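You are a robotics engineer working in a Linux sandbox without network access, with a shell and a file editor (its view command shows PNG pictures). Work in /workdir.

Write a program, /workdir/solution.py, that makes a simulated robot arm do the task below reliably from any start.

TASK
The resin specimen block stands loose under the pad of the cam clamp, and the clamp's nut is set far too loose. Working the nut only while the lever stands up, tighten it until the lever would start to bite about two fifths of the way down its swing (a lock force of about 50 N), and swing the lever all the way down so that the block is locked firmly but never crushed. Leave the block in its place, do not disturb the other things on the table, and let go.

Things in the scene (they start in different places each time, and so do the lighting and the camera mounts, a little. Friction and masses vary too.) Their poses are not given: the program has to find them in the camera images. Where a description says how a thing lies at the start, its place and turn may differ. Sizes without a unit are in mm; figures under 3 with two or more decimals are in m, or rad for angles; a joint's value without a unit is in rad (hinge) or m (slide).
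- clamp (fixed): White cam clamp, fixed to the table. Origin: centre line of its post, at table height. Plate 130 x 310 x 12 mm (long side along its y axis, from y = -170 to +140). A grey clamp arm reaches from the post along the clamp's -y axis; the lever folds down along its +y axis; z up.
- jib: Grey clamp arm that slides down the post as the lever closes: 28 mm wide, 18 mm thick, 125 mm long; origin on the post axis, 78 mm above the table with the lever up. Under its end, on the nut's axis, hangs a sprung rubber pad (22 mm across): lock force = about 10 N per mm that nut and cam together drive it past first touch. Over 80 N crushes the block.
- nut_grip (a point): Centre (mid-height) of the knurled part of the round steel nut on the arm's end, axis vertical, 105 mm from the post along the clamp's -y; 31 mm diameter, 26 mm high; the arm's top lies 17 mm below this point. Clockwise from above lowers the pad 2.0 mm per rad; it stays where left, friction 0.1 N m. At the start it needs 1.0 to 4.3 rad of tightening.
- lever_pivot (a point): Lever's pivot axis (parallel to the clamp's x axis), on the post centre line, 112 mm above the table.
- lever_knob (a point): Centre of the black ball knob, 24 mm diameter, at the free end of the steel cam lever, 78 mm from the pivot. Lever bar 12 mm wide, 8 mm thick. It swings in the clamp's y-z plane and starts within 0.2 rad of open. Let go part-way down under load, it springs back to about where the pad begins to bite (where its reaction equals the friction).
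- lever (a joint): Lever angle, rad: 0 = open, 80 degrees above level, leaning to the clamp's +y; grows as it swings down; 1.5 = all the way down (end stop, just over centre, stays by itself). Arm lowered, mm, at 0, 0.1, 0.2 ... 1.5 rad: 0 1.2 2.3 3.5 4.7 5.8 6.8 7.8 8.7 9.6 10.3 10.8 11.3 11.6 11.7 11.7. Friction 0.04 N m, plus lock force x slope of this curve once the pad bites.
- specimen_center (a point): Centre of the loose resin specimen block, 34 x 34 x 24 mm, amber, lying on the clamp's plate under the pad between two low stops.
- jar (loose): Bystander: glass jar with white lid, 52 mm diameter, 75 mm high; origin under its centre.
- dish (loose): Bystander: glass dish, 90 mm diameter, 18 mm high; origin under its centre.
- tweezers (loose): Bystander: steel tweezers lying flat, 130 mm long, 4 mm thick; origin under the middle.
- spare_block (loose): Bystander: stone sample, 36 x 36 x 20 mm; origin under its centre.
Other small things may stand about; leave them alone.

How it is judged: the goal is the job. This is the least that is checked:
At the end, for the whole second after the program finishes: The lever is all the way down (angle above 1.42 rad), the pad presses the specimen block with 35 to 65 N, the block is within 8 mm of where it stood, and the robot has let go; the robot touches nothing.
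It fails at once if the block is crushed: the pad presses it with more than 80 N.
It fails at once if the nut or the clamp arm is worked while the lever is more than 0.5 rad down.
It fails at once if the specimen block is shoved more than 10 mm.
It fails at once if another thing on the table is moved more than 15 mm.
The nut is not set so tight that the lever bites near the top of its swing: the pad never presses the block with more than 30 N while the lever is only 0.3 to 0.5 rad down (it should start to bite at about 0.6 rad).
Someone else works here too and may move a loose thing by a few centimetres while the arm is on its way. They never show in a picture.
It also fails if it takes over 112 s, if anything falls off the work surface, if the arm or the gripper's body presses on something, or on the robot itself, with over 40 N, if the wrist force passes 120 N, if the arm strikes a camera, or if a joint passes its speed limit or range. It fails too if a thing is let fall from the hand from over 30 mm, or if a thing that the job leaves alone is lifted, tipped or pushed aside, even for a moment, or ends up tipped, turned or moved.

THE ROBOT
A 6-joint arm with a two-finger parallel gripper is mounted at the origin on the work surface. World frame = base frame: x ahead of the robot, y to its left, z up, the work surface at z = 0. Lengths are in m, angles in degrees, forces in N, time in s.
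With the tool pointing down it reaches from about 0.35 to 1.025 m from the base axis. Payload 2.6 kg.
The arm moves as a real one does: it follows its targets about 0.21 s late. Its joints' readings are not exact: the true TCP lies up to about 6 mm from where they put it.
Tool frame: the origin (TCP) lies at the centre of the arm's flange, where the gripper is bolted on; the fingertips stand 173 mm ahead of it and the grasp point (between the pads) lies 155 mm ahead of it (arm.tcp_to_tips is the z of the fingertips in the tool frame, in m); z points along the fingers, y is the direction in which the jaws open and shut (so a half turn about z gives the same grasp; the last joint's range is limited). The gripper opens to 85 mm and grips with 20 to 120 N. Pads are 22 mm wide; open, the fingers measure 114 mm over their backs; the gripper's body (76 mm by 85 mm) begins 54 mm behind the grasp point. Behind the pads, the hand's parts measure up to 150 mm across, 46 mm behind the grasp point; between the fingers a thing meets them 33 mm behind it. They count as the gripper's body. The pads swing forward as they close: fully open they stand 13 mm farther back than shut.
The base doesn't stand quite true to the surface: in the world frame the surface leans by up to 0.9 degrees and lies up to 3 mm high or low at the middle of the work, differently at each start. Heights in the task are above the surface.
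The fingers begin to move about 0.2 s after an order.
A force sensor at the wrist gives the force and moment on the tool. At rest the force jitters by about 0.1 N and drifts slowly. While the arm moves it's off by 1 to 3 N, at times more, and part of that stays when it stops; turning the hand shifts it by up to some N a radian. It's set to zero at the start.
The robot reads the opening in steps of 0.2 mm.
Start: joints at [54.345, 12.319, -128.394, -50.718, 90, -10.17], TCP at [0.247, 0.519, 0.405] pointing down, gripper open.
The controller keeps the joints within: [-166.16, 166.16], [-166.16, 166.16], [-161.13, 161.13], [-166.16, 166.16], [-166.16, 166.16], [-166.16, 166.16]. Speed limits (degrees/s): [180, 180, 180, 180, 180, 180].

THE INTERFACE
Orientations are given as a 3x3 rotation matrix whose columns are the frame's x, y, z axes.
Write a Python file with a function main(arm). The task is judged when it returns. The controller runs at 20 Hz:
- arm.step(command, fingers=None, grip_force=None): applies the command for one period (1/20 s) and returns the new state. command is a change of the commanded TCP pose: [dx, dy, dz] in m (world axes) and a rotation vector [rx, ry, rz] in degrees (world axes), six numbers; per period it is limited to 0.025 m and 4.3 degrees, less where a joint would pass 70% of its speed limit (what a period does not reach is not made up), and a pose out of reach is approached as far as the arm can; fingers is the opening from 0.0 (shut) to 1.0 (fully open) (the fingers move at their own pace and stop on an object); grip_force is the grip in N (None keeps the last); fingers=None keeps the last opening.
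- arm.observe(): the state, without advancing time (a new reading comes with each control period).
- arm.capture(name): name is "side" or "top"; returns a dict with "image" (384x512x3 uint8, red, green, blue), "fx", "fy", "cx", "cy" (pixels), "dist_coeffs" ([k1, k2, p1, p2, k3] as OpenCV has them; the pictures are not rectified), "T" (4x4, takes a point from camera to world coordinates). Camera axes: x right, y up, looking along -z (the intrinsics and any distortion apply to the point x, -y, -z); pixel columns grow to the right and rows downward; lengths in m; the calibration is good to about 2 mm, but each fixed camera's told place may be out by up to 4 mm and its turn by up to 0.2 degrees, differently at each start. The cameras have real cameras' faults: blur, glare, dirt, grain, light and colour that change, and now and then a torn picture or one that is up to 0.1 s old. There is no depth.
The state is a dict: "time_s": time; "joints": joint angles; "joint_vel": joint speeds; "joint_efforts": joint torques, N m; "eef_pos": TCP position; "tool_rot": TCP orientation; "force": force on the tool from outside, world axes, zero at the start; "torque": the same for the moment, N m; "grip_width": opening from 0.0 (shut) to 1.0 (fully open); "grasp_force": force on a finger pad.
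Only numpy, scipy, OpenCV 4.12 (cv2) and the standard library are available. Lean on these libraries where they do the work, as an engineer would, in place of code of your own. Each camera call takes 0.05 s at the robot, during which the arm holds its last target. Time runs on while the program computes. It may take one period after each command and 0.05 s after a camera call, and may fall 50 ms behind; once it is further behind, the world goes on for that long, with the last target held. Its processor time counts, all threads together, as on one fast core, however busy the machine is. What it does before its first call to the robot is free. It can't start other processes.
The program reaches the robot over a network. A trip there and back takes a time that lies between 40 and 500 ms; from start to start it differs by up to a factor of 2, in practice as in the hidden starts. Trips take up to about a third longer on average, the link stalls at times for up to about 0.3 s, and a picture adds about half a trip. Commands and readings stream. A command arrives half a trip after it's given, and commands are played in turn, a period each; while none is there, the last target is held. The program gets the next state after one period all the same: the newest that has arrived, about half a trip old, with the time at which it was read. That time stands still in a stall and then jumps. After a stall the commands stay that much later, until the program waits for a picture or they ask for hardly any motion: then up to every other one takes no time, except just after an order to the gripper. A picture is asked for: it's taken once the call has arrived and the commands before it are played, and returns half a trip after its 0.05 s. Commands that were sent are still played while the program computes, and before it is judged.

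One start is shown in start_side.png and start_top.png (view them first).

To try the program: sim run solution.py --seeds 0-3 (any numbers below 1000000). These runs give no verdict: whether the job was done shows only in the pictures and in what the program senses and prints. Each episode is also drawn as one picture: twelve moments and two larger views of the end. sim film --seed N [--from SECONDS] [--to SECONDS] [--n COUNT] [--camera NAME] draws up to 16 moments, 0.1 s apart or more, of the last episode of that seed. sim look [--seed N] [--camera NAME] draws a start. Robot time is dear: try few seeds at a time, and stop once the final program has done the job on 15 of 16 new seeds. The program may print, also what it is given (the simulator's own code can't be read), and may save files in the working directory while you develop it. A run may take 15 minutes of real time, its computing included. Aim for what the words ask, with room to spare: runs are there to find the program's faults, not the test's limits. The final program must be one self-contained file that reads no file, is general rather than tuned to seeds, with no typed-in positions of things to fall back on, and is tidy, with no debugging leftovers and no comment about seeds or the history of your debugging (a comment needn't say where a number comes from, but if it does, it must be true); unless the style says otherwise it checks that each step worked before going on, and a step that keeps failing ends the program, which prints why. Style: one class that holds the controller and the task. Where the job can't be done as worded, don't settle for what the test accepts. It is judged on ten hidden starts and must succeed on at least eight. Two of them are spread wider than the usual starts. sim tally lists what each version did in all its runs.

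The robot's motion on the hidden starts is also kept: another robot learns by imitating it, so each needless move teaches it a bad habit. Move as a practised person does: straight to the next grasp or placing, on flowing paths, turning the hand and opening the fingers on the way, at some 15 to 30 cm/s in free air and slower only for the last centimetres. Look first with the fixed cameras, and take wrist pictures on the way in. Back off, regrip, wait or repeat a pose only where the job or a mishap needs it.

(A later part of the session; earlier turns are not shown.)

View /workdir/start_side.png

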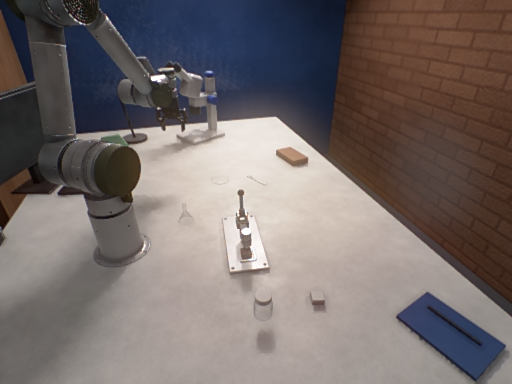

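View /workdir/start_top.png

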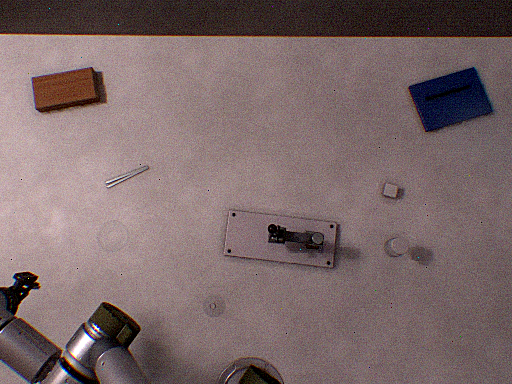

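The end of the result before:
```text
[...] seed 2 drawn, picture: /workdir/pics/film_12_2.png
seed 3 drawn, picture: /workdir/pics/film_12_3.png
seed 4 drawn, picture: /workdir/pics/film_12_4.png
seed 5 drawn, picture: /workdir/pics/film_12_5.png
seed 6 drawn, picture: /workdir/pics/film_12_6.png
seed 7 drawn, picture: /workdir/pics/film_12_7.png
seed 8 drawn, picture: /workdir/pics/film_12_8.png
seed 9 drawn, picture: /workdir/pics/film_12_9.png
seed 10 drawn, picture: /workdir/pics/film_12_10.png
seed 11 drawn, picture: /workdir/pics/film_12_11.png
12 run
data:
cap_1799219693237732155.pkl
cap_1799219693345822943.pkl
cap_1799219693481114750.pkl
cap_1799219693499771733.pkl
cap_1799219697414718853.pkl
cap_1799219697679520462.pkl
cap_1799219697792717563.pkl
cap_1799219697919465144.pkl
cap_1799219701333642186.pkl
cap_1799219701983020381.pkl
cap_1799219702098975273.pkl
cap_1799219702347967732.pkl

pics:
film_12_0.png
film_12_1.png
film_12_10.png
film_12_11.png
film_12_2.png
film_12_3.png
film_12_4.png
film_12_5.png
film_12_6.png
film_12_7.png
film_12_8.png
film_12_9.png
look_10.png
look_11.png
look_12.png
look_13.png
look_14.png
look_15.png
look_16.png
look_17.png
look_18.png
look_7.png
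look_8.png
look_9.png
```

```bash
cd /workdir; cat > dev/ren.py <<'E'
import pickle,glob,os,numpy as np
P=[[0.235,-0.008,1.37],[0.253,0.024,1.354],[0.229,-0.019,1.349],[0.241,-0.014,1.377],[0.265,-0.002,1.381],[0.24,-0.015,1.382],[0.247,0.004,1.353],[0.212,-0.013,1.358],[0.243,0.02,1.385],[0.263,0.004,1.369],[0.246,-0.011,1.376],[0.24,0.011,1.38]]
for f in glob.glob('data/cap_*.pkl'):
    d=pickle.load(open(f,'rb')); i=np.linalg.norm(np.array(P)-d['top'][0]['T'][:3,3],axis=1).argmin(); os.rename(f,f'data/c{i}.pkl')
E
python3 dev/ren.py; python3 -c "
import pickle,numpy as np,cv2
np.set_printoptions(precision=4,suppress=True,linewidth=150)
d=pickle.load(open('data/c0.pkl','rb'))
for c in ('top','side'):
  print({k:v for k,v in d[c][0].items() if k!='image'})
print(d['s'][0])
for s in d['s']: print(s['force'],s['torque'],s['eef_pos'])
def crop(im,c,r=70,z=5): return cv2.resize(im[c[1]-r:c[1]+r,c[0]-r:c[0]+r,::-1],None,fx=z,fy=z,interpolation=cv2.INTER_CUBIC)
d1=pickle.load(open('data/c1.pkl','rb'))
cv2.imwrite('m.png',np.vstack([np.hstack([crop(d['top'][0]['image'],(256,178)),crop(d['side'][0]['image'],(282,212),50,7)]),np.hstack([crop(d1['top'][0]['image'],(212,160)),crop(d1['side'][0]['image'],(298,200),50,7)])]))
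"
```

View /workdir/m.png

View /workdir/pics/film_12_0.png

```text
{'fx': 483.84, 'fy': 483.84, 'cx': 248.38000000000002, 'cy': 198.14000000000001, 'dist_coeffs': array([0.0177, 0.    , 0.    , 0.    , 0.    ]), 'T': array([[ 0.0229,  0.978 , -0.2073,  0.2352],
       [-0.9997,  0.0214, -0.0092, -0.0084],
       [-0.0046,  0.2074,  0.9782,  1.3704],
       [ 0.    ,  0.    ,  0.    ,  1.    ]])}
{'fx': 313.576, 'fy': 313.208, 'cx': 259.348, 'cy': 194.332, 'dist_coeffs': array([-0.0529,  0.0582,  0.0001,  0.0002, -0.0191]), 'T': array([[ 0.949 ,  0.1735, -0.2633,  0.1976],
       [-0.315 ,  0.484 , -0.8164, -0.9433],
       [-0.0142,  0.8577,  0.5139,  0.7262],
       [ 0.    ,  0.    ,  0.    ,  1.    ]])}
{'time_s': 0.725, 'joints': array([  54.3454,   12.6751, -128.7237,  -50.453 ,   90.0004,  -10.1704]), 'joint_vel': array([-0.033 ,  0.0147,  0.0232, -0.0001, -0.023 , -0.0276]), 'joint_efforts': array([ -0.3091, -35.2008,  21.372 ,  -6.4542,   0.0078,   0.0194]), 'eef_pos': array([0.2463, 0.5175, 0.3974]), 'tool_rot': array([[ 0.4302,  0.9027, -0.0096],
       [ 0.9026, -0.4303, -0.0134],
       [-0.0162, -0.0029, -0.9999]]), 'force': array([-0.057 , -0.4563, -1.0797]), 'torque': array([-0.0302, -0.01  ,  0.0117]), 'grasp_force': 0.0, 'grip_width': 0.9991803278688525}
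[-0.057  -0.4563 -1.0797] [-0.0302 -0.01    0.0117] [0.2463 0.5175 0.3974]
[-0.1928 -0.3115 -0.8312] [-0.0169 -0.0003 -0.004 ] [0.2463 0.5176 0.3976]
[-0.1982 -0.31   -0.8116] [-0.0325  0.0162 -0.0111] [0.2463 0.5176 0.3976]
[-0.0161 -0.1904 -0.8914] [-0.0285  0.0038  0.0124] [0.2463 0.5175 0.3975]
[-0.0415 -0.2915 -0.96  ] [-0.011   0.002   0.0057] [0.2463 0.5176 0.3975]
[-0.0337 -0.2824 -0.7401] [-0.0174 -0.0126 -0.0029] [0.2463 0.5176 0.3976]
```

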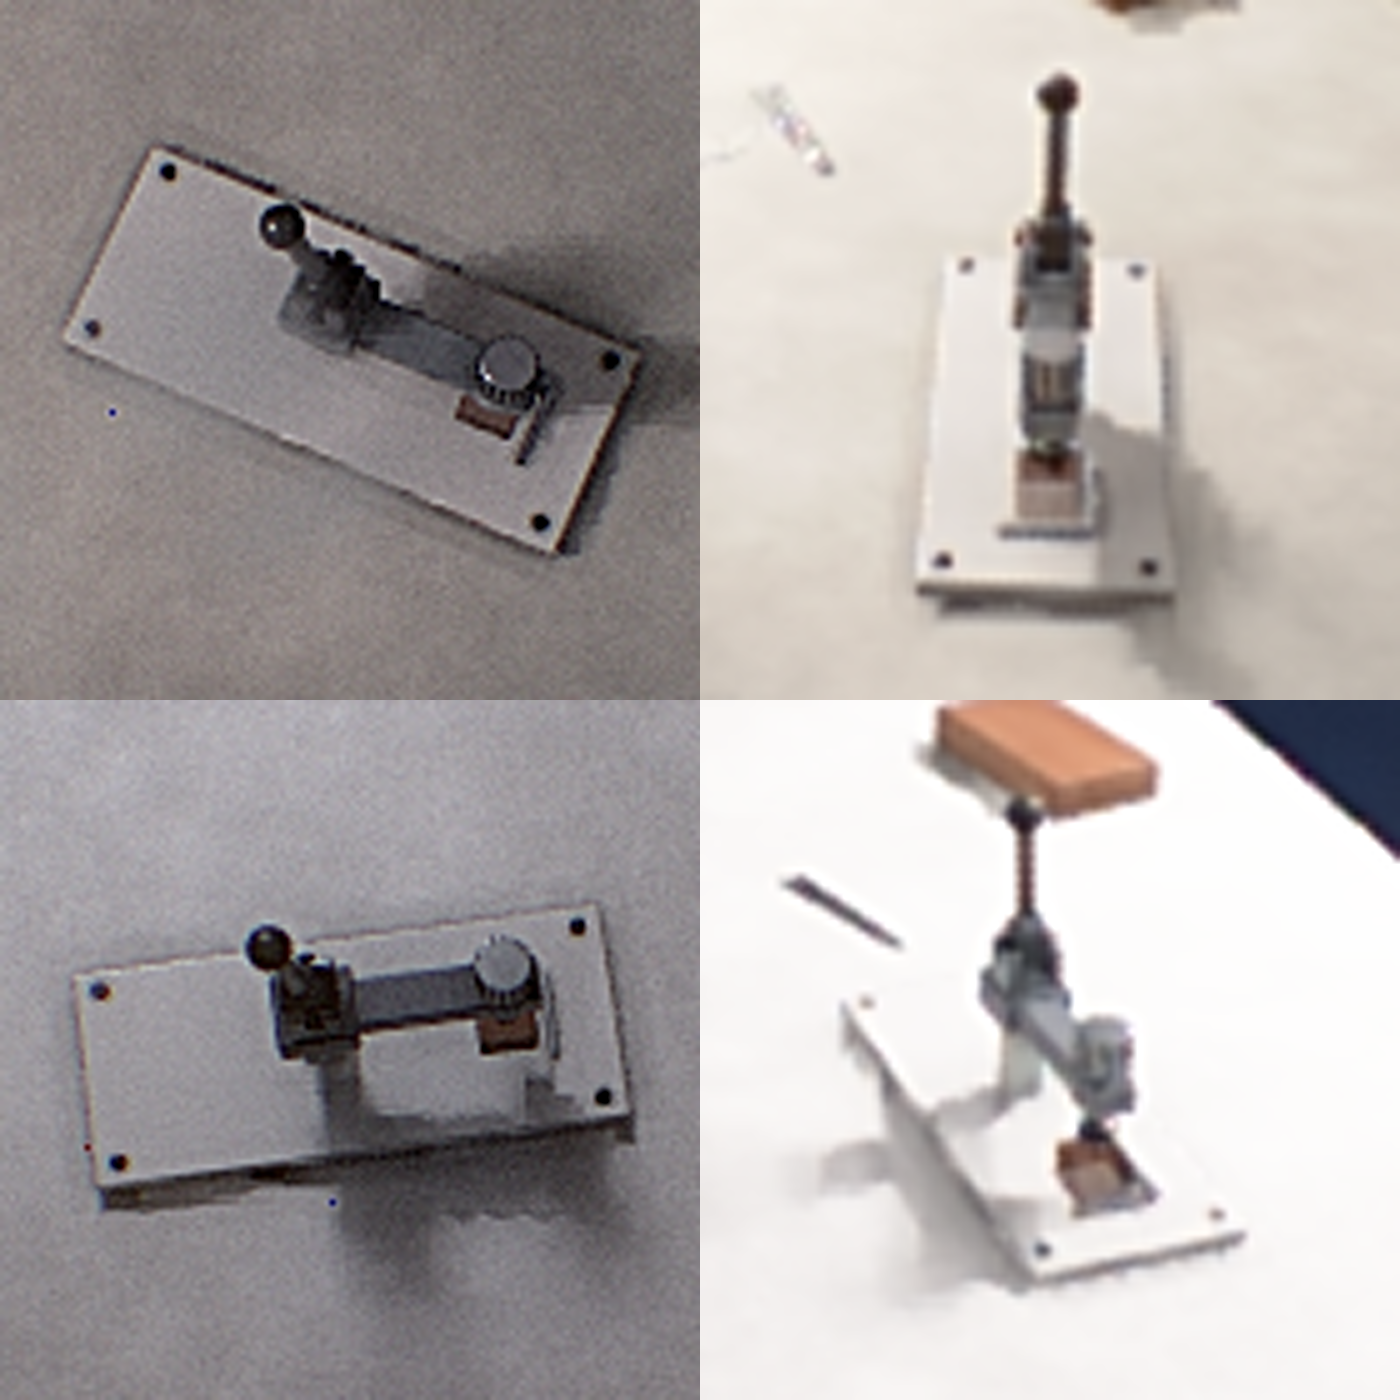

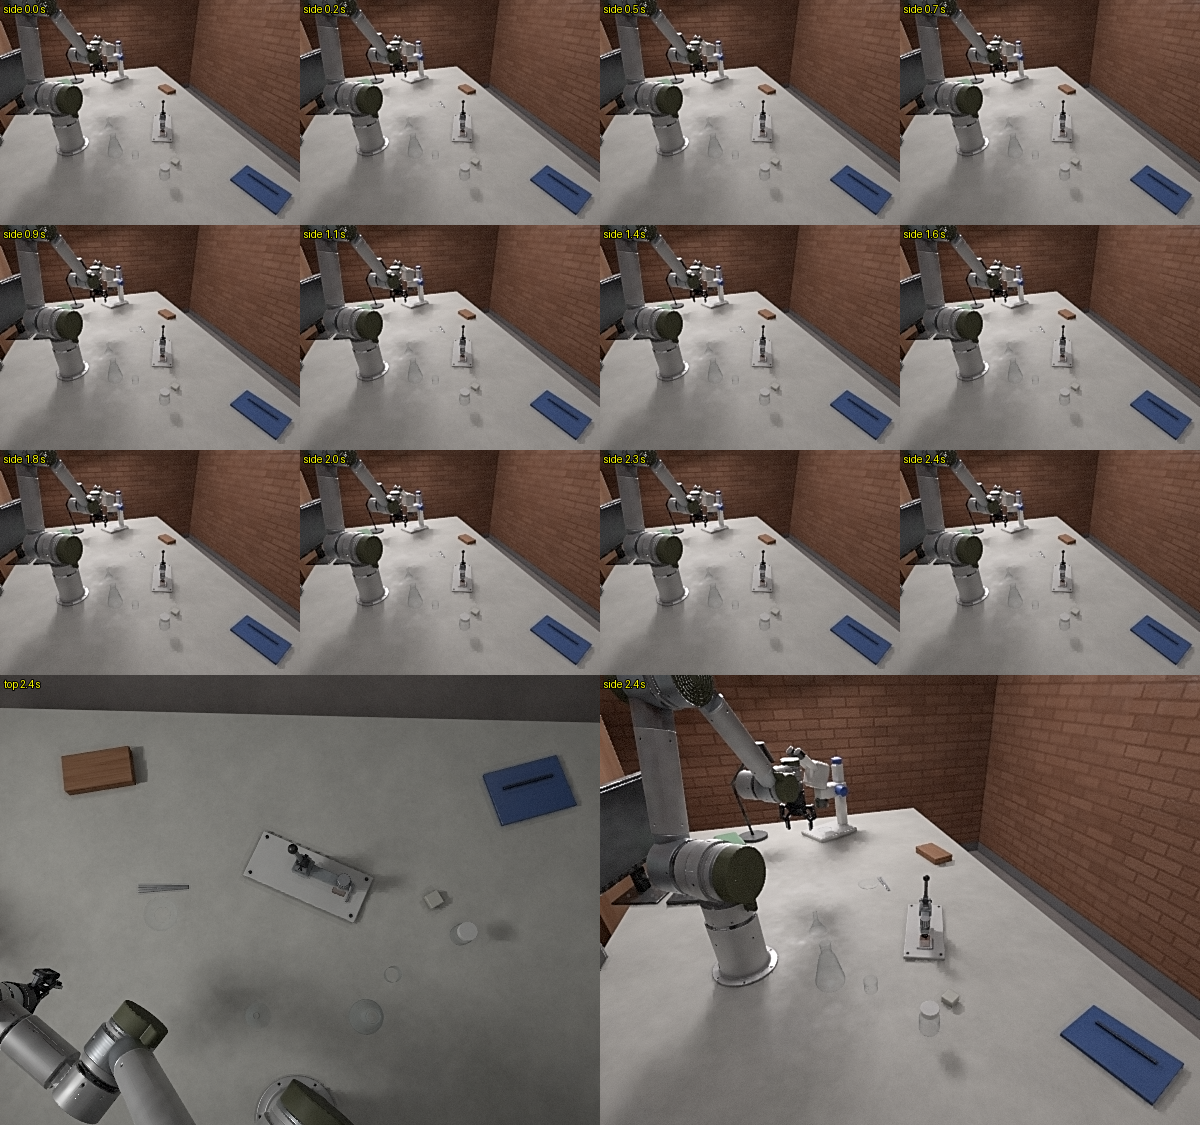

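```bash
cd /workdir; cat > dev/p1.py <<'E'
import pickle,numpy as np,cv2,itertools
np.set_printoptions(precision=4,suppress=True,linewidth=170)
def K(c): return np.array([[c['fx'],0,c['cx']],[0,c['fy'],c['cy']],[0,0,1]])
def back(c,uv,z):
    n=cv2.undistortPoints(np.asarray(uv,float).reshape(-1,1,2),K(c),c['dist_coeffs']).reshape(-1,2)
    d=np.c_[n[:,0],-n[:,1],-np.ones(len(n))]@c['T'][:3,:3].T;o=c['T'][:3,3]
    return o+d*((z-o[2])/d[:,2:])
for i in range(12):
    d=pickle.load(open(f'data/c{i}.pkl','rb'))
    c=d['top'][0]
    g=cv2.GaussianBlur(cv2.cvtColor(c['image'],cv2.COLOR_RGB2GRAY).astype('f4'),(0,0),1.0)
    bg=cv2.morphologyEx(g,cv2.MORPH_CLOSE,cv2.getStructuringElement(cv2.MORPH_ELLIPSE,(7,7)))
    ring=np.min([np.roll(g,(round(3.6*np.sin(a)),round(3.6*np.cos(a))),(0,1)) for a in np.arange(12)*np.pi/6],0)
    r=(ring-g)/(ring+10)
    v,u=np.nonzero((r==cv2.dilate(r,np.ones((5,5))))&(r>0.1))
    o=np.argsort(-r[v,u])[:30];u,v=u[o],v[o]
    uv=[]
    for a,b in zip(u,v):
        w=np.clip(ring[b,a]-g[b-2:b+3,a-2:a+3],0,None)
        if w.shape!=(5,5): uv.append([a,b]);continue
        uv.append([a+(w.sum(0)@np.arange(-2,3))/w.sum(),b+(w.sum(1)@np.arange(-2,3))/w.sum()])
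    P=back(c,uv,.013)
    best=None
    for q in itertools.combinations(range(min(len(P),16)),4):
        D=np.sort([np.linalg.norm(P[a]-P[b]) for a,b in itertools.combinations(q,2)])
        e=np.abs(D-[.106,.106,.286,.286,.305,.305]).sum()
        if best is None or e<best[0]: best=(e,q,D)
    print(i,best[1],best[2],r[v,u][list(best[1])],P[list(best[1])].mean(0),len(P))
    s=d['s'][-1];print('    ',s['joints'],s['eef_pos'],np.std([s['force'] for s in d['s']],0),np.std([s['torque'] for s in d['s']],0))
E
python3 dev/p1.py
```

```text
0 (0, 1, 2, 4) [0.1038 0.1043 0.2812 0.2816 0.2999 0.3002] [0.6662 0.6044 0.5935 0.4415] [ 0.5874 -0.0156  0.013 ] 30
     [  54.3469   12.6687 -128.7182  -50.4579   90.0005  -10.1698] [0.2463 0.5176 0.3976] [0.0757 0.0783 0.1102] [0.008  0.0095 0.0086]
1 (0, 1, 2, 3) [0.1028 0.1031 0.2787 0.2791 0.2969 0.2976] [0.623  0.559  0.5546 0.5178] [0.6562 0.0844 0.013 ] 30
     [  54.3524   12.3189 -128.727   -50.4557   90.0008  -10.1699] [0.246  0.5172 0.4009] [0.057  0.0905 0.0622] [0.0069 0.0069 0.0075]
2 (0, 1, 2, 3) [0.1038 0.1042 0.2799 0.2801 0.2986 0.2987] [0.6876 0.6849 0.6537 0.6405] [ 0.4128 -0.1256  0.013 ] 30
     [  54.3454   12.672  -128.718   -50.4567   90.0002  -10.1702] [0.2463 0.5176 0.3975] [0.0981 0.1637 0.13  ] [0.0086 0.0097 0.0108]
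3 (0, 1, 2, 3) [0.1036 0.1046 0.2801 0.2802 0.2987 0.2991] [0.6835 0.6767 0.5978 0.5563] [ 0.5404 -0.1011  0.013 ] 30
     [  54.3367   12.6737 -128.7185  -50.4566   89.9984  -10.1696] [0.2464 0.5175 0.3975] [0.066  0.0911 0.1431] [0.0067 0.0117 0.0072]
4 (0, 1, 2, 3) [0.1034 0.1036 0.2796 0.2805 0.2985 0.2986] [0.6188 0.6119 0.5973 0.596 ] [ 0.5203 -0.0061  0.013 ] 30
     [  54.3504   12.6659 -128.7245  -50.4556   90.0003  -10.17  ] [0.2462 0.5175 0.3975] [0.1043 0.1168 0.0954] [0.0096 0.0102 0.0047]
5 (0, 1, 2, 3) [0.1031 0.1038 0.2796 0.2797 0.2979 0.2984] [0.6471 0.6241 0.6205 0.5504] [0.5745 0.0306 0.013 ] 30
     [  54.3469   12.6728 -128.7188  -50.4558   90.0007  -10.1695] [0.2463 0.5176 0.3975] [0.0871 0.1585 0.135 ] [0.0084 0.0049 0.007 ]
6 (0, 1, 2, 3) [0.1037 0.1043 0.2801 0.2806 0.2988 0.2993] [0.6935 0.6579 0.603  0.599 ] [ 0.5008 -0.0669  0.013 ] 30
     [  54.3519   12.3184 -128.7256  -50.4551   90.0012  -10.1694] [0.246  0.5172 0.4009] [0.0816 0.0629 0.0963] [0.0106 0.0053 0.0038]
7 (0, 1, 2, 3) [0.1034 0.1045 0.2809 0.2813 0.2991 0.3004] [0.7017 0.6733 0.6422 0.6202] [0.5549 0.0628 0.013 ] 30
     [  54.3423   12.6755 -128.3864  -50.4519   89.9997  -10.1703] [0.2476 0.5192 0.4002] [0.0687 0.0906 0.1307] [0.0088 0.01   0.0058]
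8 (0, 1, 2, 3) [0.1036 0.104  0.2805 0.2807 0.2991 0.2992] [0.6226 0.5918 0.5805 0.4991] [ 0.4546 -0.008   0.013 ] 30
     [  54.3486   12.6685 -128.3855  -50.4515   90.0003  -10.1702] [0.2475 0.5193 0.4003] [0.0602 0.1035 0.1153] [0.0129 0.0087 0.0075]
9 (0, 1, 2, 3) [0.1037 0.1039 0.28   0.2804 0.2988 0.2988] [0.6904 0.6588 0.6378 0.5739] [ 0.4922 -0.0858  0.013 ] 30
     [  54.3504   12.3191 -128.7277  -50.4555   90.0001  -10.1703] [0.246  0.5172 0.4009] [0.0898 0.0913 0.0983] [0.0071 0.0123 0.0059]
10 (0, 1, 2, 3) [0.1032 0.1035 0.2791 0.2795 0.2977 0.298 ] [0.6853 0.6715 0.6006 0.512 ] [ 0.6295 -0.1536  0.013 ] 30
     [  54.3517   12.3188 -128.3944  -50.4512   90.0011  -10.1697] [0.2472 0.5189 0.4036] [0.1159 0.0633 0.0371] [0.0091 0.0054 0.007 ]
11 (0, 1, 2, 3) [0.1036 0.104  0.2795 0.2795 0.2976 0.2987] [0.572  0.5675 0.5305 0.4743] [ 0.5804 -0.081   0.013 ] 30
     [  54.3416   12.3188 -128.3947  -50.4512   89.9983  -10.1701] [0.2473 0.5188 0.4036] [0.066  0.0826 0.0693] [0.0056 0.0074 0.0098]
```

```bash
cd /workdir; cat > dev/vis.py <<'E'
import itertools
import cv2, numpy as np
from scipy.ndimage import map_coordinates
from scipy.optimize import least_squares
from scipy.spatial.transform import Rotation
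SCREWS=np.array([[x,y,.013] for y in(-.155,.125) for x in(-.052,.052)])
def rz(a): return Rotation.from_euler('z',a).as_matrix()
def knob(a):
    e=np.radians(80)-np.asarray(a,float)
    return np.stack([0*e,.078*np.cos(e),.112+.078*np.sin(e)],-1)
def K(c): return np.array([[c['fx'],0,c['cx']],[0,c['fy'],c['cy']],[0,0,1]])
def back(c,uv,z):
    n=cv2.undistortPoints(np.asarray(uv,float).reshape(-1,1,2),K(c),np.asarray(c['dist_coeffs'])).reshape(-1,2)
    d=np.c_[n[:,0],-n[:,1],-np.ones(len(n))]@c['T'][:3,:3].T;o=c['T'][:3,3]
    return o+d*((z-o[2])/d[:,2:])
def proj(c,P):
    q=(np.reshape(P,(-1,3))-c['T'][:3,3])@c['T'][:3,:3]*[1,-1,-1]
    return cv2.projectPoints(q,np.zeros(3),np.zeros(3),K(c),np.asarray(c['dist_coeffs']))[0].reshape(-1,2)
def grey(c): return cv2.cvtColor(c['image'],cv2.COLOR_RGB2GRAY).astype('f4')
def dots(c,n=20):
    g=cv2.GaussianBlur(grey(c),(0,0),1.0)
    ring=cv2.erode(g,cv2.circle(np.zeros((9,9),'u1'),(4,4),4,1))
    r=(ring-g)/(ring+15)
    r[:4]=r[-4:]=r[:,:4]=r[:,-4:]=0
    v,u=np.nonzero((r==cv2.dilate(r,np.ones((5,5))))&(r>0.1))
    out=[]
    for i in np.argsort(-r[v,u])[:n]:
        m=cv2.moments(np.clip(ring[v[i],u[i]]-g[v[i]-2:v[i]+3,u[i]-2:u[i]+3],0,None))
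        out.append([u[i]-2+m['m10']/m['m00'],v[i]-2+m['m01']/m['m00'],r[v[i],u[i]]])
    return np.array(out).reshape(-1,3)
def plate(c):
    d=dots(c);P=back(c,d[:,:2],.013);g=cv2.GaussianBlur(grey(c),(0,0),1.0)
    best=(0,None)
    for i,j in itertools.permutations(range(len(P)),2):
        v=P[j]-P[i]
        if abs(np.linalg.norm(v)-.28)>.006: continue
        yaw=np.arctan2(-v[0],v[1]);R=rz(yaw)
        for s in(0,1):
            o=(P[i]+P[j])/2-R@(SCREWS[s]+SCREWS[s+2])/2
            D=np.linalg.norm((SCREWS@R.T+o)[:,None]-P,axis=2);hit=D.min(1)<.005
            if hit.sum()<3: continue
            def level(pts): return np.median(map_coordinates(g,proj(c,np.array(pts)@R.T+o).T[::-1],order=1))
            ys=np.linspace(.03,.085,8)
            jib=level([[0,-y,.087] for y in ys]);free=level([[0,y+.03,.012] for y in ys])
            sc=d[D.argmin(1)[hit],2].sum()+1-jib/(free+1)
            if sc>best[0]: best=(sc,o,yaw,hit,d[D.argmin(1),:2],jib/free)
    return best
def ball(c,o,yaw,angles,slack=1.5):
    g=cv2.GaussianBlur(grey(c),(0,0),.6)
    P=knob(angles)@rz(yaw).T+o
    uv=proj(c,P);rad=.012*c['fx']/np.linalg.norm(P.mean(0)-c['T'][:3,3])
    t=np.gradient(uv,axis=0);t/=np.linalg.norm(t,axis=1,keepdims=True)
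    offs=np.linspace(-slack,slack,9)
    C=uv[:,None]+offs[:,None]*(t[:,::-1]*[1,-1])[:,None]
    a=np.arange(24)*np.pi/12;dirs=np.c_[np.cos(a),np.sin(a)]
    def ring(r): return map_coordinates(g,np.moveaxis((C[:,:,None]+r*dirs)[...,::-1],-1,0),order=1)
    i,out=ring(rad-1.2),ring(rad+1.2)
    sc=((out-i)/(out+i+10)).mean(-1)
    k=np.unravel_index(sc.argmax(),sc.shape)
    return angles[k[0]],offs[k[1]],sc[k],C[k]
E
cat > dev/p2.py <<'E'
import sys;sys.path.insert(0,'dev')
from vis import *
import pickle,time
np.set_printoptions(precision=4,suppress=True,linewidth=170)
tiles=[]
for i in range(12):
    d=pickle.load(open(f'data/c{i}.pkl','rb'))
    for c in d['top']:
        t=time.time();b=plate(c);k=ball(c,b[1],b[2],np.arange(-.1,1.55,.005))
        print(i,round(b[0],2),b[1],round(np.degrees(b[2]),2),b[3].sum(),round(b[5],2),np.array(k[:3]),round(time.time()-t,3))
    s=d['side'][0];ds=dots(s,200);uv=proj(s,SCREWS@rz(b[2]).T+b[1])
    D=np.linalg.norm(uv[:,None]-ds[:,:2],axis=2);print('   ',(ds[D.argmin(1),:2]-uv).round(1).tolist(),ds[D.argmin(1),2].round(2))
E
python3 dev/p2.py
```

```text
0 2.72 [ 0.5933 -0.0016 -0.    ] -22.77 4 0.46 [ 0.165  -0.375   0.5847] 0.021
0 2.75 [ 0.5932 -0.0017 -0.    ] -22.69 4 0.47 [ 0.165  -0.375   0.5807] 0.015
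    [[15.6, -13.7], [-13.9, -14.8], [-0.5, -0.2], [-12.3, -2.5]] [0.38 0.38 0.12 0.16]
1 2.68 [ 0.6562  0.0996 -0.    ] 1.92 4 0.46 [-0.005  -0.75    0.6072] 0.014
1 2.68 [ 0.6562  0.0996 -0.    ] 1.91 4 0.47 [-0.005  -0.75    0.6071] 0.012
    [[8.2, -14.3], [-16.4, -8.9], [-7.0, -14.6], [1.9, -21.5]] [0.27 0.27 0.11 0.37]
2 3.38 [ 0.4159 -0.1109 -0.    ] -12.1 4 0.12 [0.105  0.     0.6723] 0.015
2 3.37 [ 0.4159 -0.1109 -0.    ] -12.08 4 0.12 [0.105  0.     0.6846] 0.013
    [[17.3, -18.6], [1.1, 6.2], [11.9, 9.4], [1.0, -0.3]] [0.18 0.12 0.15 0.14]
3 3.14 [ 0.5447 -0.0868 -0.    ] -17.4 4 0.23 [0.02   0.75   0.6751] 0.013
3 3.15 [ 0.5447 -0.0868 -0.    ] -17.39 4 0.24 [0.02   0.75   0.6777] 0.011
    [[16.7, -16.3], [0.0, 0.1], [15.8, -1.9], [0.2, -0.1]] [0.36 0.2  0.34 0.16]
4 2.99 [ 0.5237  0.0085 -0.    ] -12.43 4 0.28 [ 0.12   -0.375   0.7004] 0.013
4 2.99 [ 0.5237  0.0085 -0.    ] -12.41 4 0.26 [ 0.12   -0.375   0.7067] 0.013
    [[-133.4, -41.1], [128.4, -96.8], [-47.1, -104.5], [-71.5, -102.4]] [0.11 0.11 0.11 0.11]
5 3.06 [ 0.5807  0.0443 -0.    ] -25.26 4 0.3 [ 0.165  -0.375   0.7488] 0.013
5 3.06 [ 0.5806  0.0443 -0.    ] -25.24 4 0.3 [ 0.165  -0.375   0.7497] 0.014
    [[15.0, -13.0], [-13.3, -15.3], [7.7, 4.0], [-14.1, -6.3]] [0.3  0.3  0.12 0.46]
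6 3.15 [ 0.4984 -0.0522 -0.    ] 9.47 4 0.22 [ 0.035  -0.375   0.6117] 0.014
6 3.17 [ 0.4984 -0.0522 -0.    ] 9.48 4 0.2 [ 0.035 -0.375  0.629] 0.015
    [[-0.8, -1.6], [-1.1, -1.4], [-0.2, -1.5], [3.7, -3.0]] [0.19 0.17 0.19 0.14]
7 3.11 [ 0.5609  0.0763 -0.    ] -24.29 4 0.35 [0.065  0.375  0.7586] 0.013
7 3.09 [ 0.5613  0.0767 -0.    ] -24.5 4 0.35 [0.06   0.375  0.7589] 0.015
    [[14.9, -13.6], [-12.9, -14.9], [7.3, 23.4], [-15.9, 22.6]] [0.21 0.21 0.21 0.21]
8 3.03 [ 0.4556  0.0071 -0.    ] -4.46 4 0.06 [ 0.11   -0.75    0.6403] 0.014
8 3.05 [ 0.4557  0.007  -0.    ] -4.45 4 0.07 [ 0.11  -0.375  0.646] 0.014
    [[3.3, 5.4], [-16.6, -14.1], [0.1, 0.5], [-6.9, -1.2]] [0.12 0.32 0.12 0.12]
9 3.01 [ 0.4887 -0.0713 -0.    ] 12.86 4 0.47 [ 0.1    -1.125   0.6213] 0.014
9 3.02 [ 0.4889 -0.0713 -0.    ] 12.76 4 0.45 [ 0.1    -1.125   0.6407] 0.013
    [[3.3, -21.1], [-3.7, 7.9], [7.5, 18.2], [4.4, -0.8]] [0.26 0.11 0.14 0.21]
10 2.95 [ 0.6382 -0.1415 -0.    ] -34.38 4 0.4 [ 0.18   -0.375   0.7698] 0.015
10 2.96 [ 0.6382 -0.1415 -0.    ] -34.38 4 0.39 [ 0.175  -0.75    0.7672] 0.016
    [[1.1, -1.0], [0.8, -0.9], [14.8, -23.1], [-11.7, -27.8]] [0.15 0.2  0.19 0.19]
11 2.48 [ 0.5917 -0.0715 -0.    ] -49.41 4 0.56 [0.125  0.75   0.6018] 0.014
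11 2.46 [ 0.5918 -0.0715 -0.    ] -49.39 4 0.62 [0.125  0.75   0.6837] 0.012
    [[38.9, -61.2], [12.7, -71.5], [2.7, -23.1], [-20.5, -30.3]] [0.19 0.19 0.19 0.19]
```

```bash
cd /workdir; cat > dev/e1_body.py <<'E'
import pickle,time
class X:
    def __init__(s,arm):
        s.arm=arm;s.st=arm.observe();s.R=Rotation.from_matrix(s.st['tool_rot']);s.tcp=np.array(s.st['eef_pos']);s.log=[];s.pics=[];s.tag='';s.f=1.;s.log.append(('0',s.tcp,s.R.as_matrix(),1.,s.st))
    def p(s): return s.tcp+s.R.apply([0,0,.158])
    def meas(s): return s.st['eef_pos']+s.st['tool_rot']@[0,0,.158]
    def step(s,p=None,R=None):
        p=s.p() if p is None else p;R=s.R if R is None else R
        t=p-R.apply([0,0,.158])
        s.st=s.arm.step(np.r_[t-s.tcp,(R*s.R.inv()).as_rotvec(degrees=True)],fingers=s.f,grip_force=20);s.tcp=t;s.R=R
        s.log.append((s.tag,t,R.as_matrix(),s.f,s.st))
    def wait(s,T):
        for _ in range(int(T*20)): s.step()
    def move(s,p,R,T):
        p0,R0=s.p(),s.R;w=(R*R0.inv()).as_rotvec();n=int(T*20)
        for i in range(1,n+1):
            u=i/n;u=u*u*(3-2*u);s.step(p0+u*(p-p0),Rotation.from_rotvec(u*w)*R0)
    def cap(s,n='top'):
        c=s.arm.capture(n);s.pics.append((s.tag,n,c));return c
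def main(arm):
    x=X(arm);c=x.cap();b=plate(c);o,yaw=b[1],b[2];A=np.arange(-.1,1.55,.005);a0=ball(c,o,yaw,A)[0];x.cap('side')
    W=lambda p:o+rz(yaw)@p
    def ori(sp,tilt=0): return Rotation.from_euler('z',yaw)*Rotation.from_euler('x',-tilt,degrees=True)*Rotation.from_euler('z',sp,degrees=True)*Rotation.from_euler('x',180,degrees=True)
    try:
        x.tag='go';x.f=.75;x.move(W([0,-.105,.26]),ori(36),3);x.move(W([0,-.105,.14]),ori(36),1);x.wait(1)
        e=x.p()-x.meas();print('sag',e);x.move(W([0,-.105,.114])+e,ori(36),.8);x.wait(1);x.cap('side');x.cap()
        x.tag='close';x.f=0;x.wait(2.5);print(x.st['force'],x.st['grip_width']*85)
        x.tag='probe';p=x.p()
        for ax in (1,0):
            for d in(.002,-.002,0): x.move(p+d*x.R.as_matrix()[:,ax],x.R,.3);x.wait(.9)
        x.tag='turn';x.move(p,ori(36-126),3.5);x.wait(1);x.cap('side')
        x.tag='open';x.f=.7;x.wait(1.2)
        x.tag='go2';x.move(W([0,-.1,.26]),ori(-90),1.2);Rk=ori(-90,40)
        x.move(W(knob(a0)+[0,.02,.06]),Rk,1.6);x.move(W(knob(a0)+[0,.015,.02]),Rk,.6);x.wait(1);e=x.p()-x.meas();print('sag',e)
        x.move(W(knob(a0))+e,Rk,.7);x.wait(.8);x.cap();x.cap('side')
        x.tag='closek';x.f=0;x.wait(2);print(x.st['force'],x.st['grip_width']*85)
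        x.tag='swing'
        for u in np.linspace(0,1,50): x.step(W(knob(a0+(1.1-a0)*u*u*(3-2*u)))+e)
        x.wait(1.2);x.cap();x.cap('side')
        x.tag='release';x.f=1;x.wait(1.8);print(ball(x.cap(),o,yaw,A));x.cap('side')
        x.tag='away';x.move(x.p()+Rk.apply([0,0,-.05]),Rk,.8);x.wait(.5);print(ball(x.cap(),o,yaw,A))
        x.move(W([0,.06,.25]),ori(-90),1.2);x.wait(.5);print(ball(x.cap(),o,yaw,A))
        x.move(W([0,-.05,.25]),ori(-90),1.2);x.wait(.5);print(ball(x.cap(),o,yaw,A))
        x.move(W([0,-.03,.25]),ori(-90,-25),1.2);x.wait(.5);print(ball(x.cap(),o,yaw,A))
    finally:
        pickle.dump(dict(log=x.log,pics=x.pics,o=o,yaw=yaw,a0=a0),open('/workdir/data/e1_%d.pkl'%round(o[0]*1000),'wb'))
E
cat dev/vis.py dev/e1_body.py > dev/e1.py; sim run dev/e1.py --seeds 0-1; ls data
```

```text
seed 0: ran (47.16 s)
  peaks (forces smoothed over 0.04 s; joint_speed as a share of its limit): {'wrist_N': 30.77, 'joint_speed': 0.3}
  printed:
    sag [-0.00362605 -0.0014748  -0.00692421]
    [ 14.48876065 -16.1305527   -4.76307616] 29.96598360655738
    sag [-3.34981619e-05  1.37648485e-04 -8.40985858e-03]
    [  8.62504587 -18.97018474   1.13818174] 22.274180327868855
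    (np.float64(0.7300000000000008), np.float64(-0.375), np.float32(0.47818562), array([229.59914269, 150.36438266]))
    (np.float64(0.7250000000000008), np.float64(0.0), np.float32(0.5353194), array([229.67667106, 150.73992998]))
    (np.float64(0.27000000000000035), np.float64(1.5), np.float32(0.11750554), array([238.69611533, 153.78249184]))
    (np.float64(0.7300000000000008), np.float64(0.0), np.float32(0.49535668), array([229.59740075, 150.73937861]))
    (np.float64(0.7300000000000008), np.float64(0.0), np.float32(0.48997638), array([229.59740075, 150.73937861]))
seed 1: ran (47.98 s)
  peaks (forces smoothed over 0.04 s; joint_speed as a share of its limit): {'wrist_N': 45.84, 'joint_speed': 0.3}
  printed:
    sag [-0.00300371 -0.00262322 -0.00398133]
    [ 27.23252871 -20.58576204  -9.19043618] 29.805737704918034
    sag [-0.00125663 -0.00062898 -0.00498206]
    [ 34.66144727   7.11289809 -19.94887163] 26.921311475409837
    (np.float64(0.6800000000000007), np.float64(-0.375), np.float32(0.61920357), array([178.64843052, 145.1446113 ]))
    (np.float64(0.6850000000000007), np.float64(-0.375), np.float32(0.5884499), array([178.56417898, 145.19403853]))
    (np.float64(0.6650000000000007), np.float64(0.0), np.float32(0.33991638), array([179.09039453, 145.32281405]))
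    (np.float64(0.6750000000000007), np.float64(-0.375), np.float32(0.6168199), array([178.73334727, 145.09525369]))
    (np.float64(0.6800000000000007), np.float64(-0.375), np.float32(0.5787068), array([178.64843052, 145.1446113 ]))
seed 0 drawn, picture: /workdir/pics/film_14_0.png
seed 1 drawn, picture: /workdir/pics/film_14_1.png
2 run
c0.pkl
c1.pkl
c10.pkl
c11.pkl
c2.pkl
c3.pkl
c4.pkl
c5.pkl
c6.pkl
c7.pkl
c8.pkl
c9.pkl
e1_593.pkl
e1_656.pkl
```

```bash
cd /workdir; python3 -c "import matplotlib; print(matplotlib.__version__)"; cat > dev/show.py <<'E'
import sys;sys.path.insert(0,'dev')
from vis import *
import pickle
d=pickle.load(open(sys.argv[1],'rb'));T=[]
for tag,n,c in d['pics']:
    u,v=proj(c,d['o']+[0,0,.15])[0].astype(int);r=100 if n=='top' else 80
    im=cv2.copyMakeBorder(c['image'],r,r,r,r,0)[v:v+2*r,u:u+2*r,::-1]
    im=cv2.resize(im,(400,400),interpolation=cv2.INTER_CUBIC);cv2.putText(im,tag,(5,15),0,.5,(0,255,255));T.append(im)
while len(T)%4:T.append(T[0]*0)
cv2.imwrite('m.png',np.vstack([np.hstack(T[i:i+4]) for i in range(0,len(T),4)]))
E
python3 dev/show.py data/e1_593.pkl; cp m.png m0.png;python3 dev/show.py data/e1_656.pkl
```

View /workdir/m0.png

View /workdir/m.png

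```text
Traceback (most recent call last):
  File "<string>", line 1, in <module>
    import matplotlib; print(matplotlib.__version__)
    ^^^^^^^^^^^^^^^^^
ModuleNotFoundError: No module named 'matplotlib'
```

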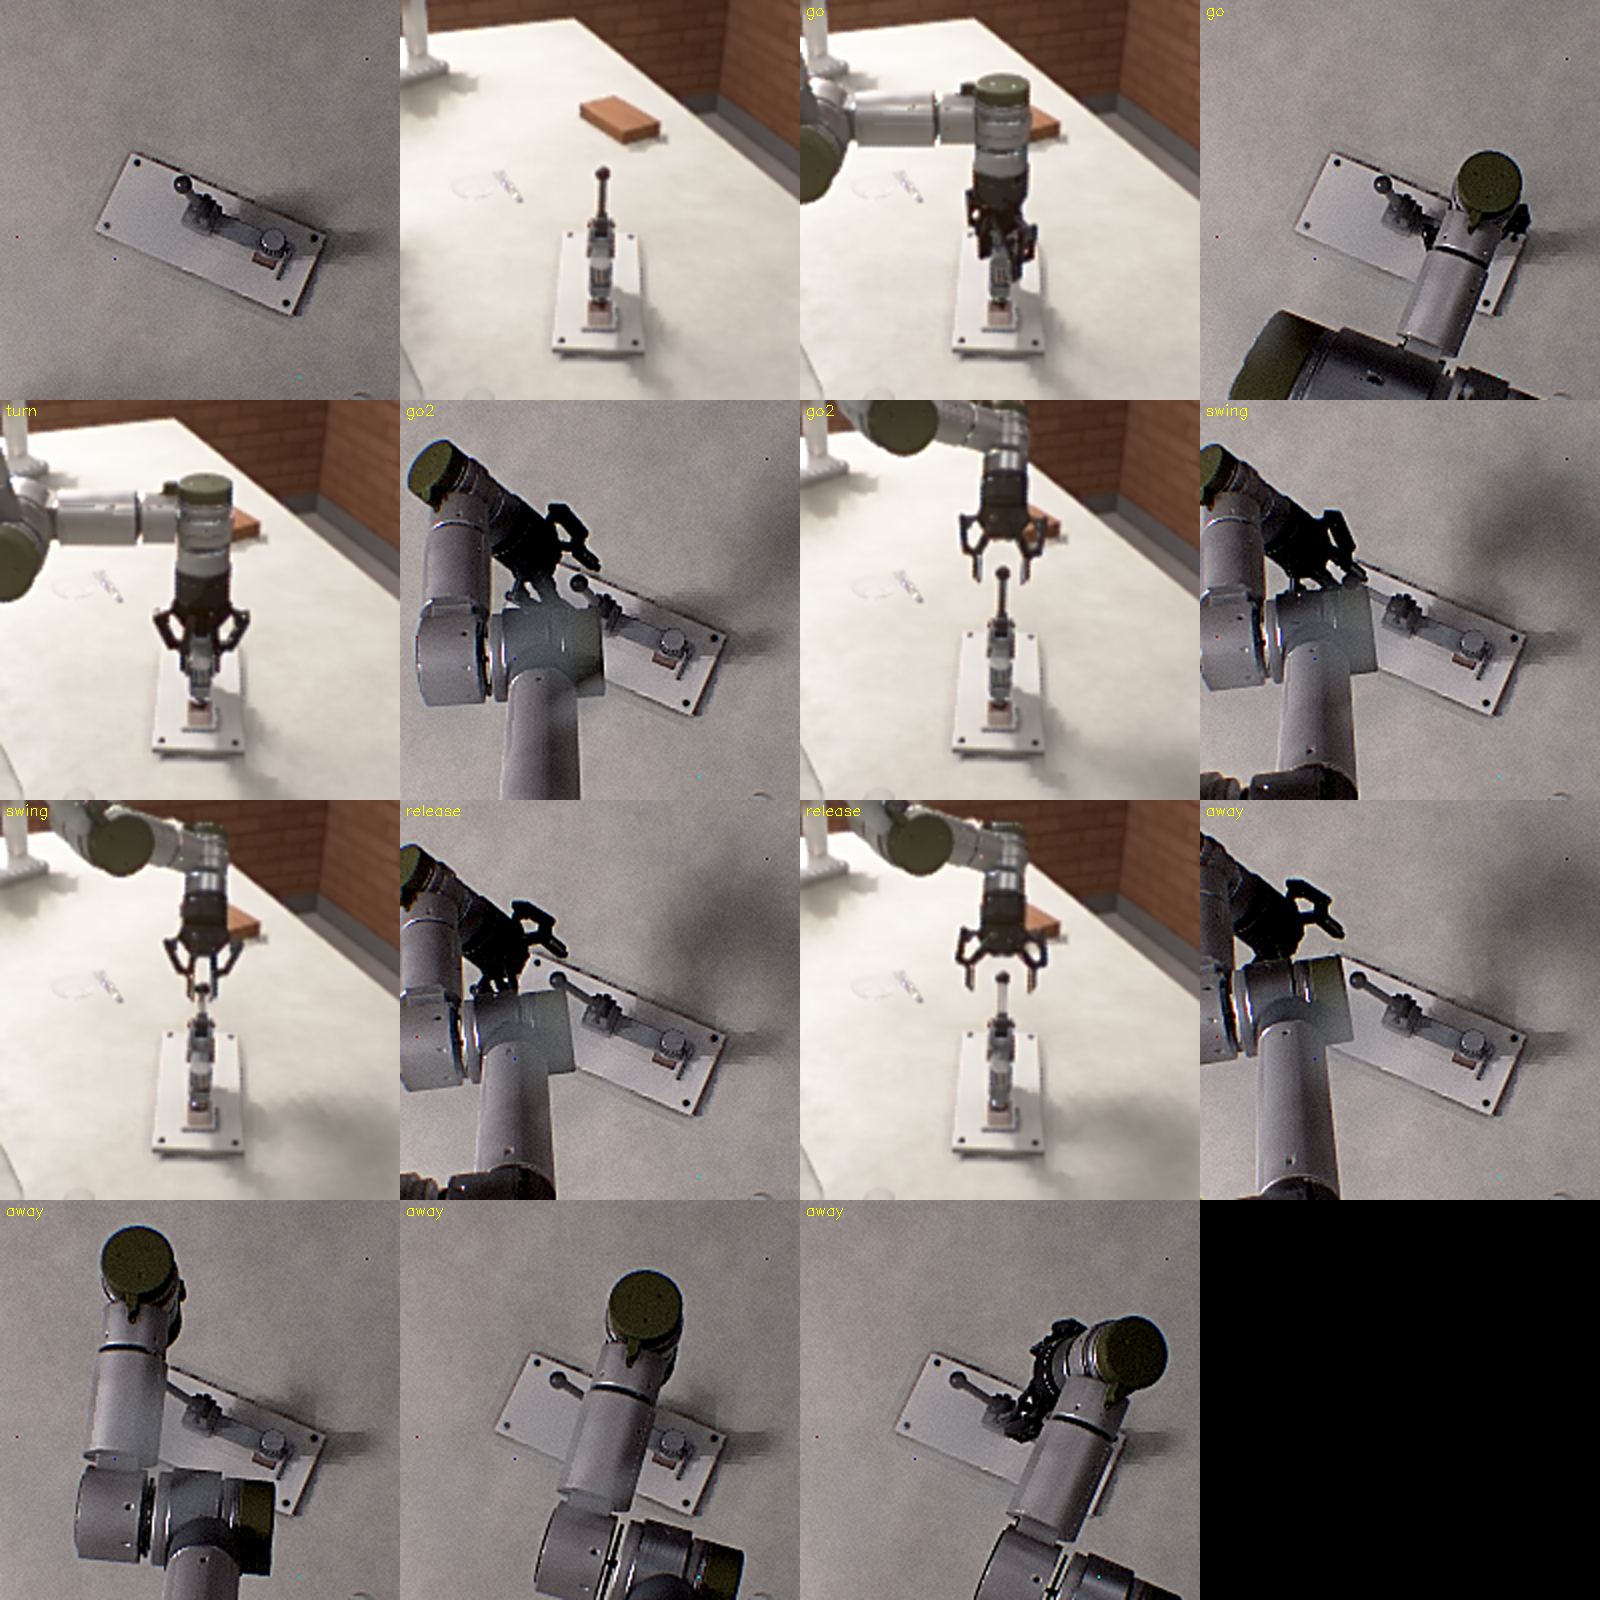

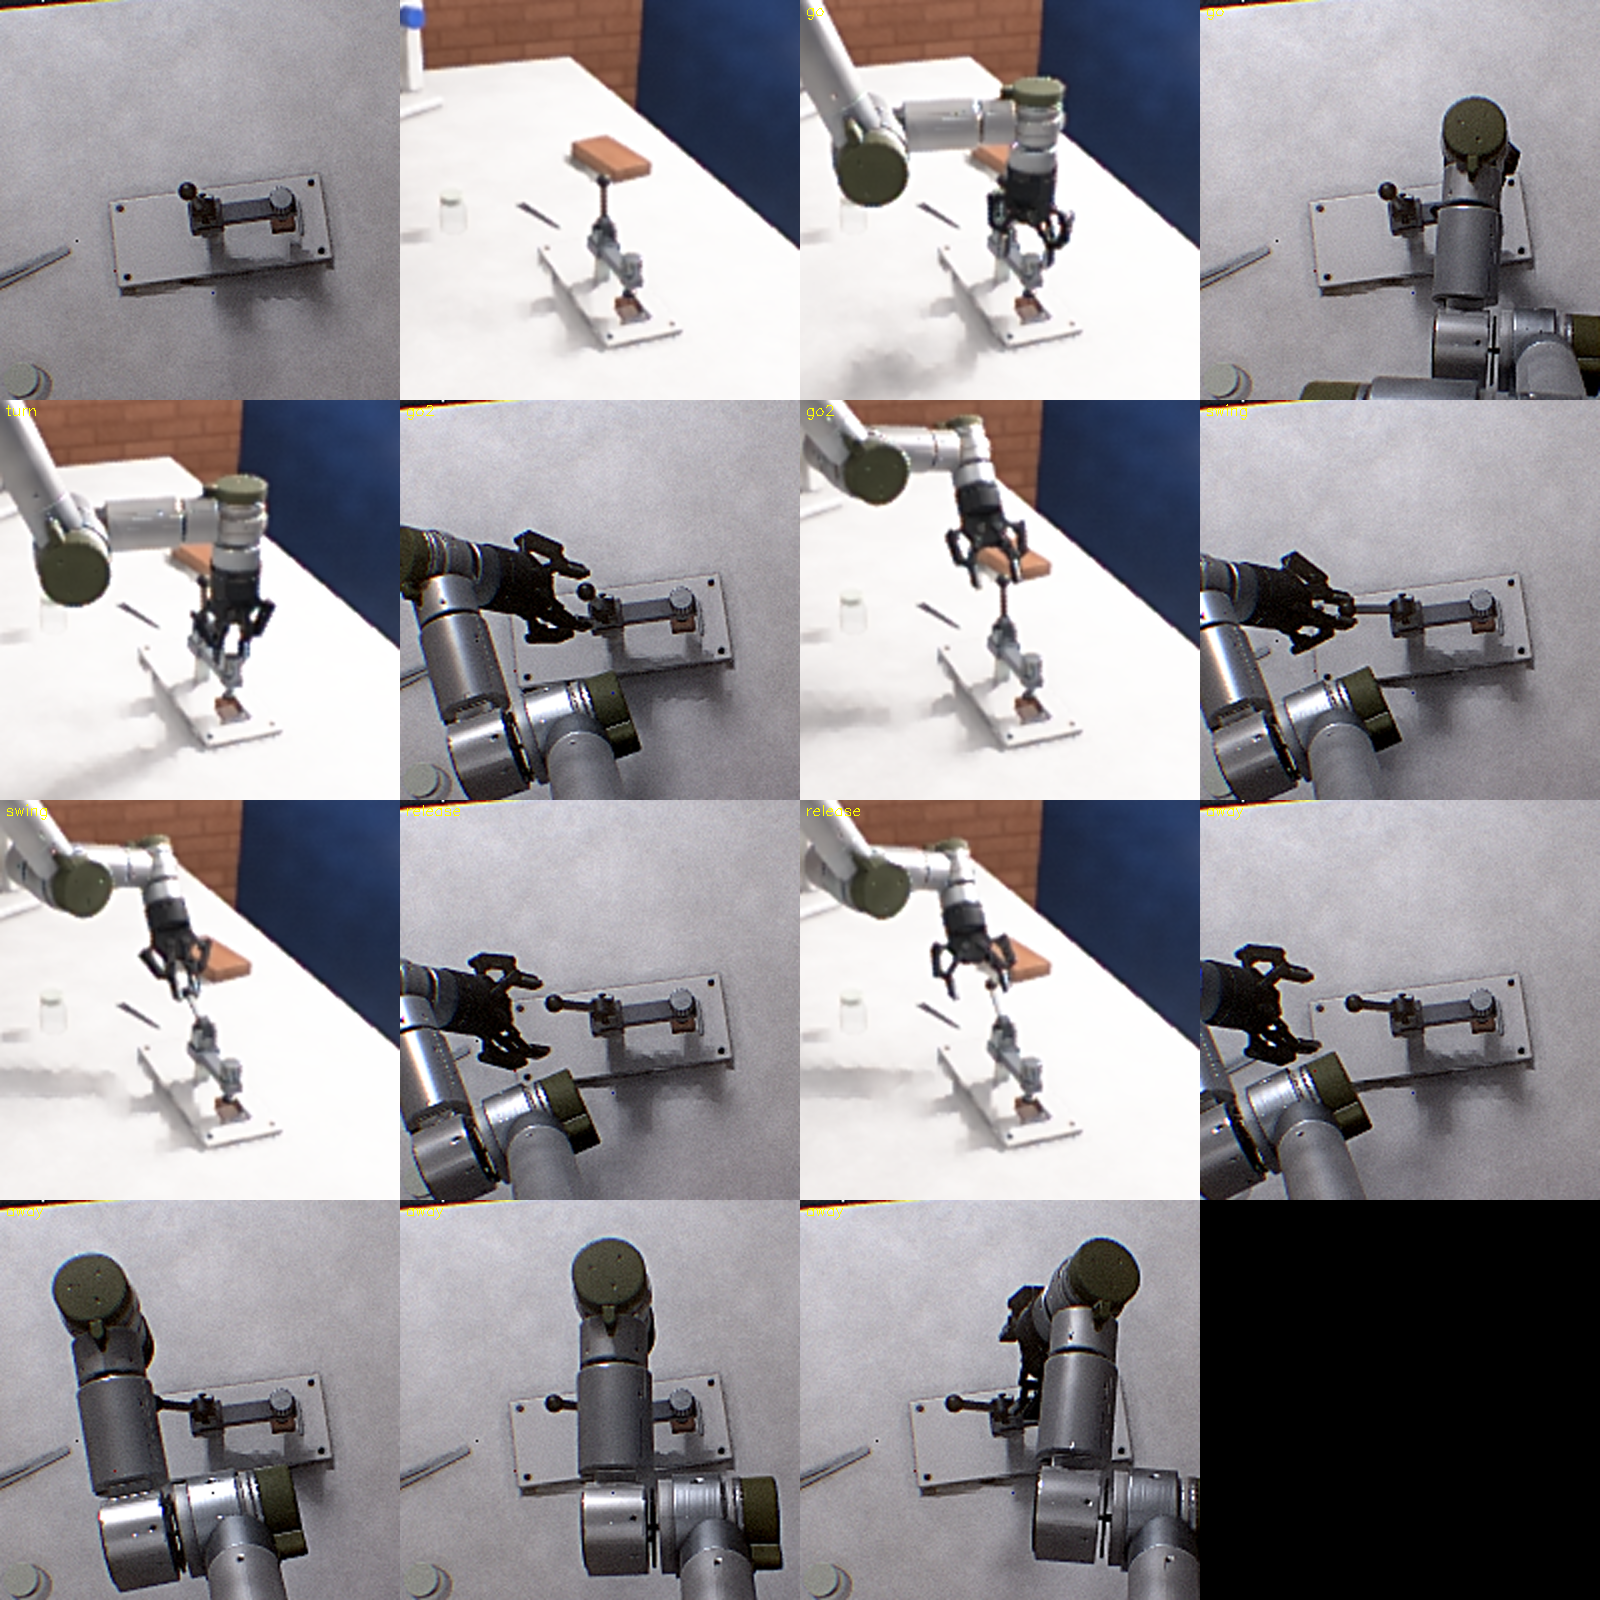

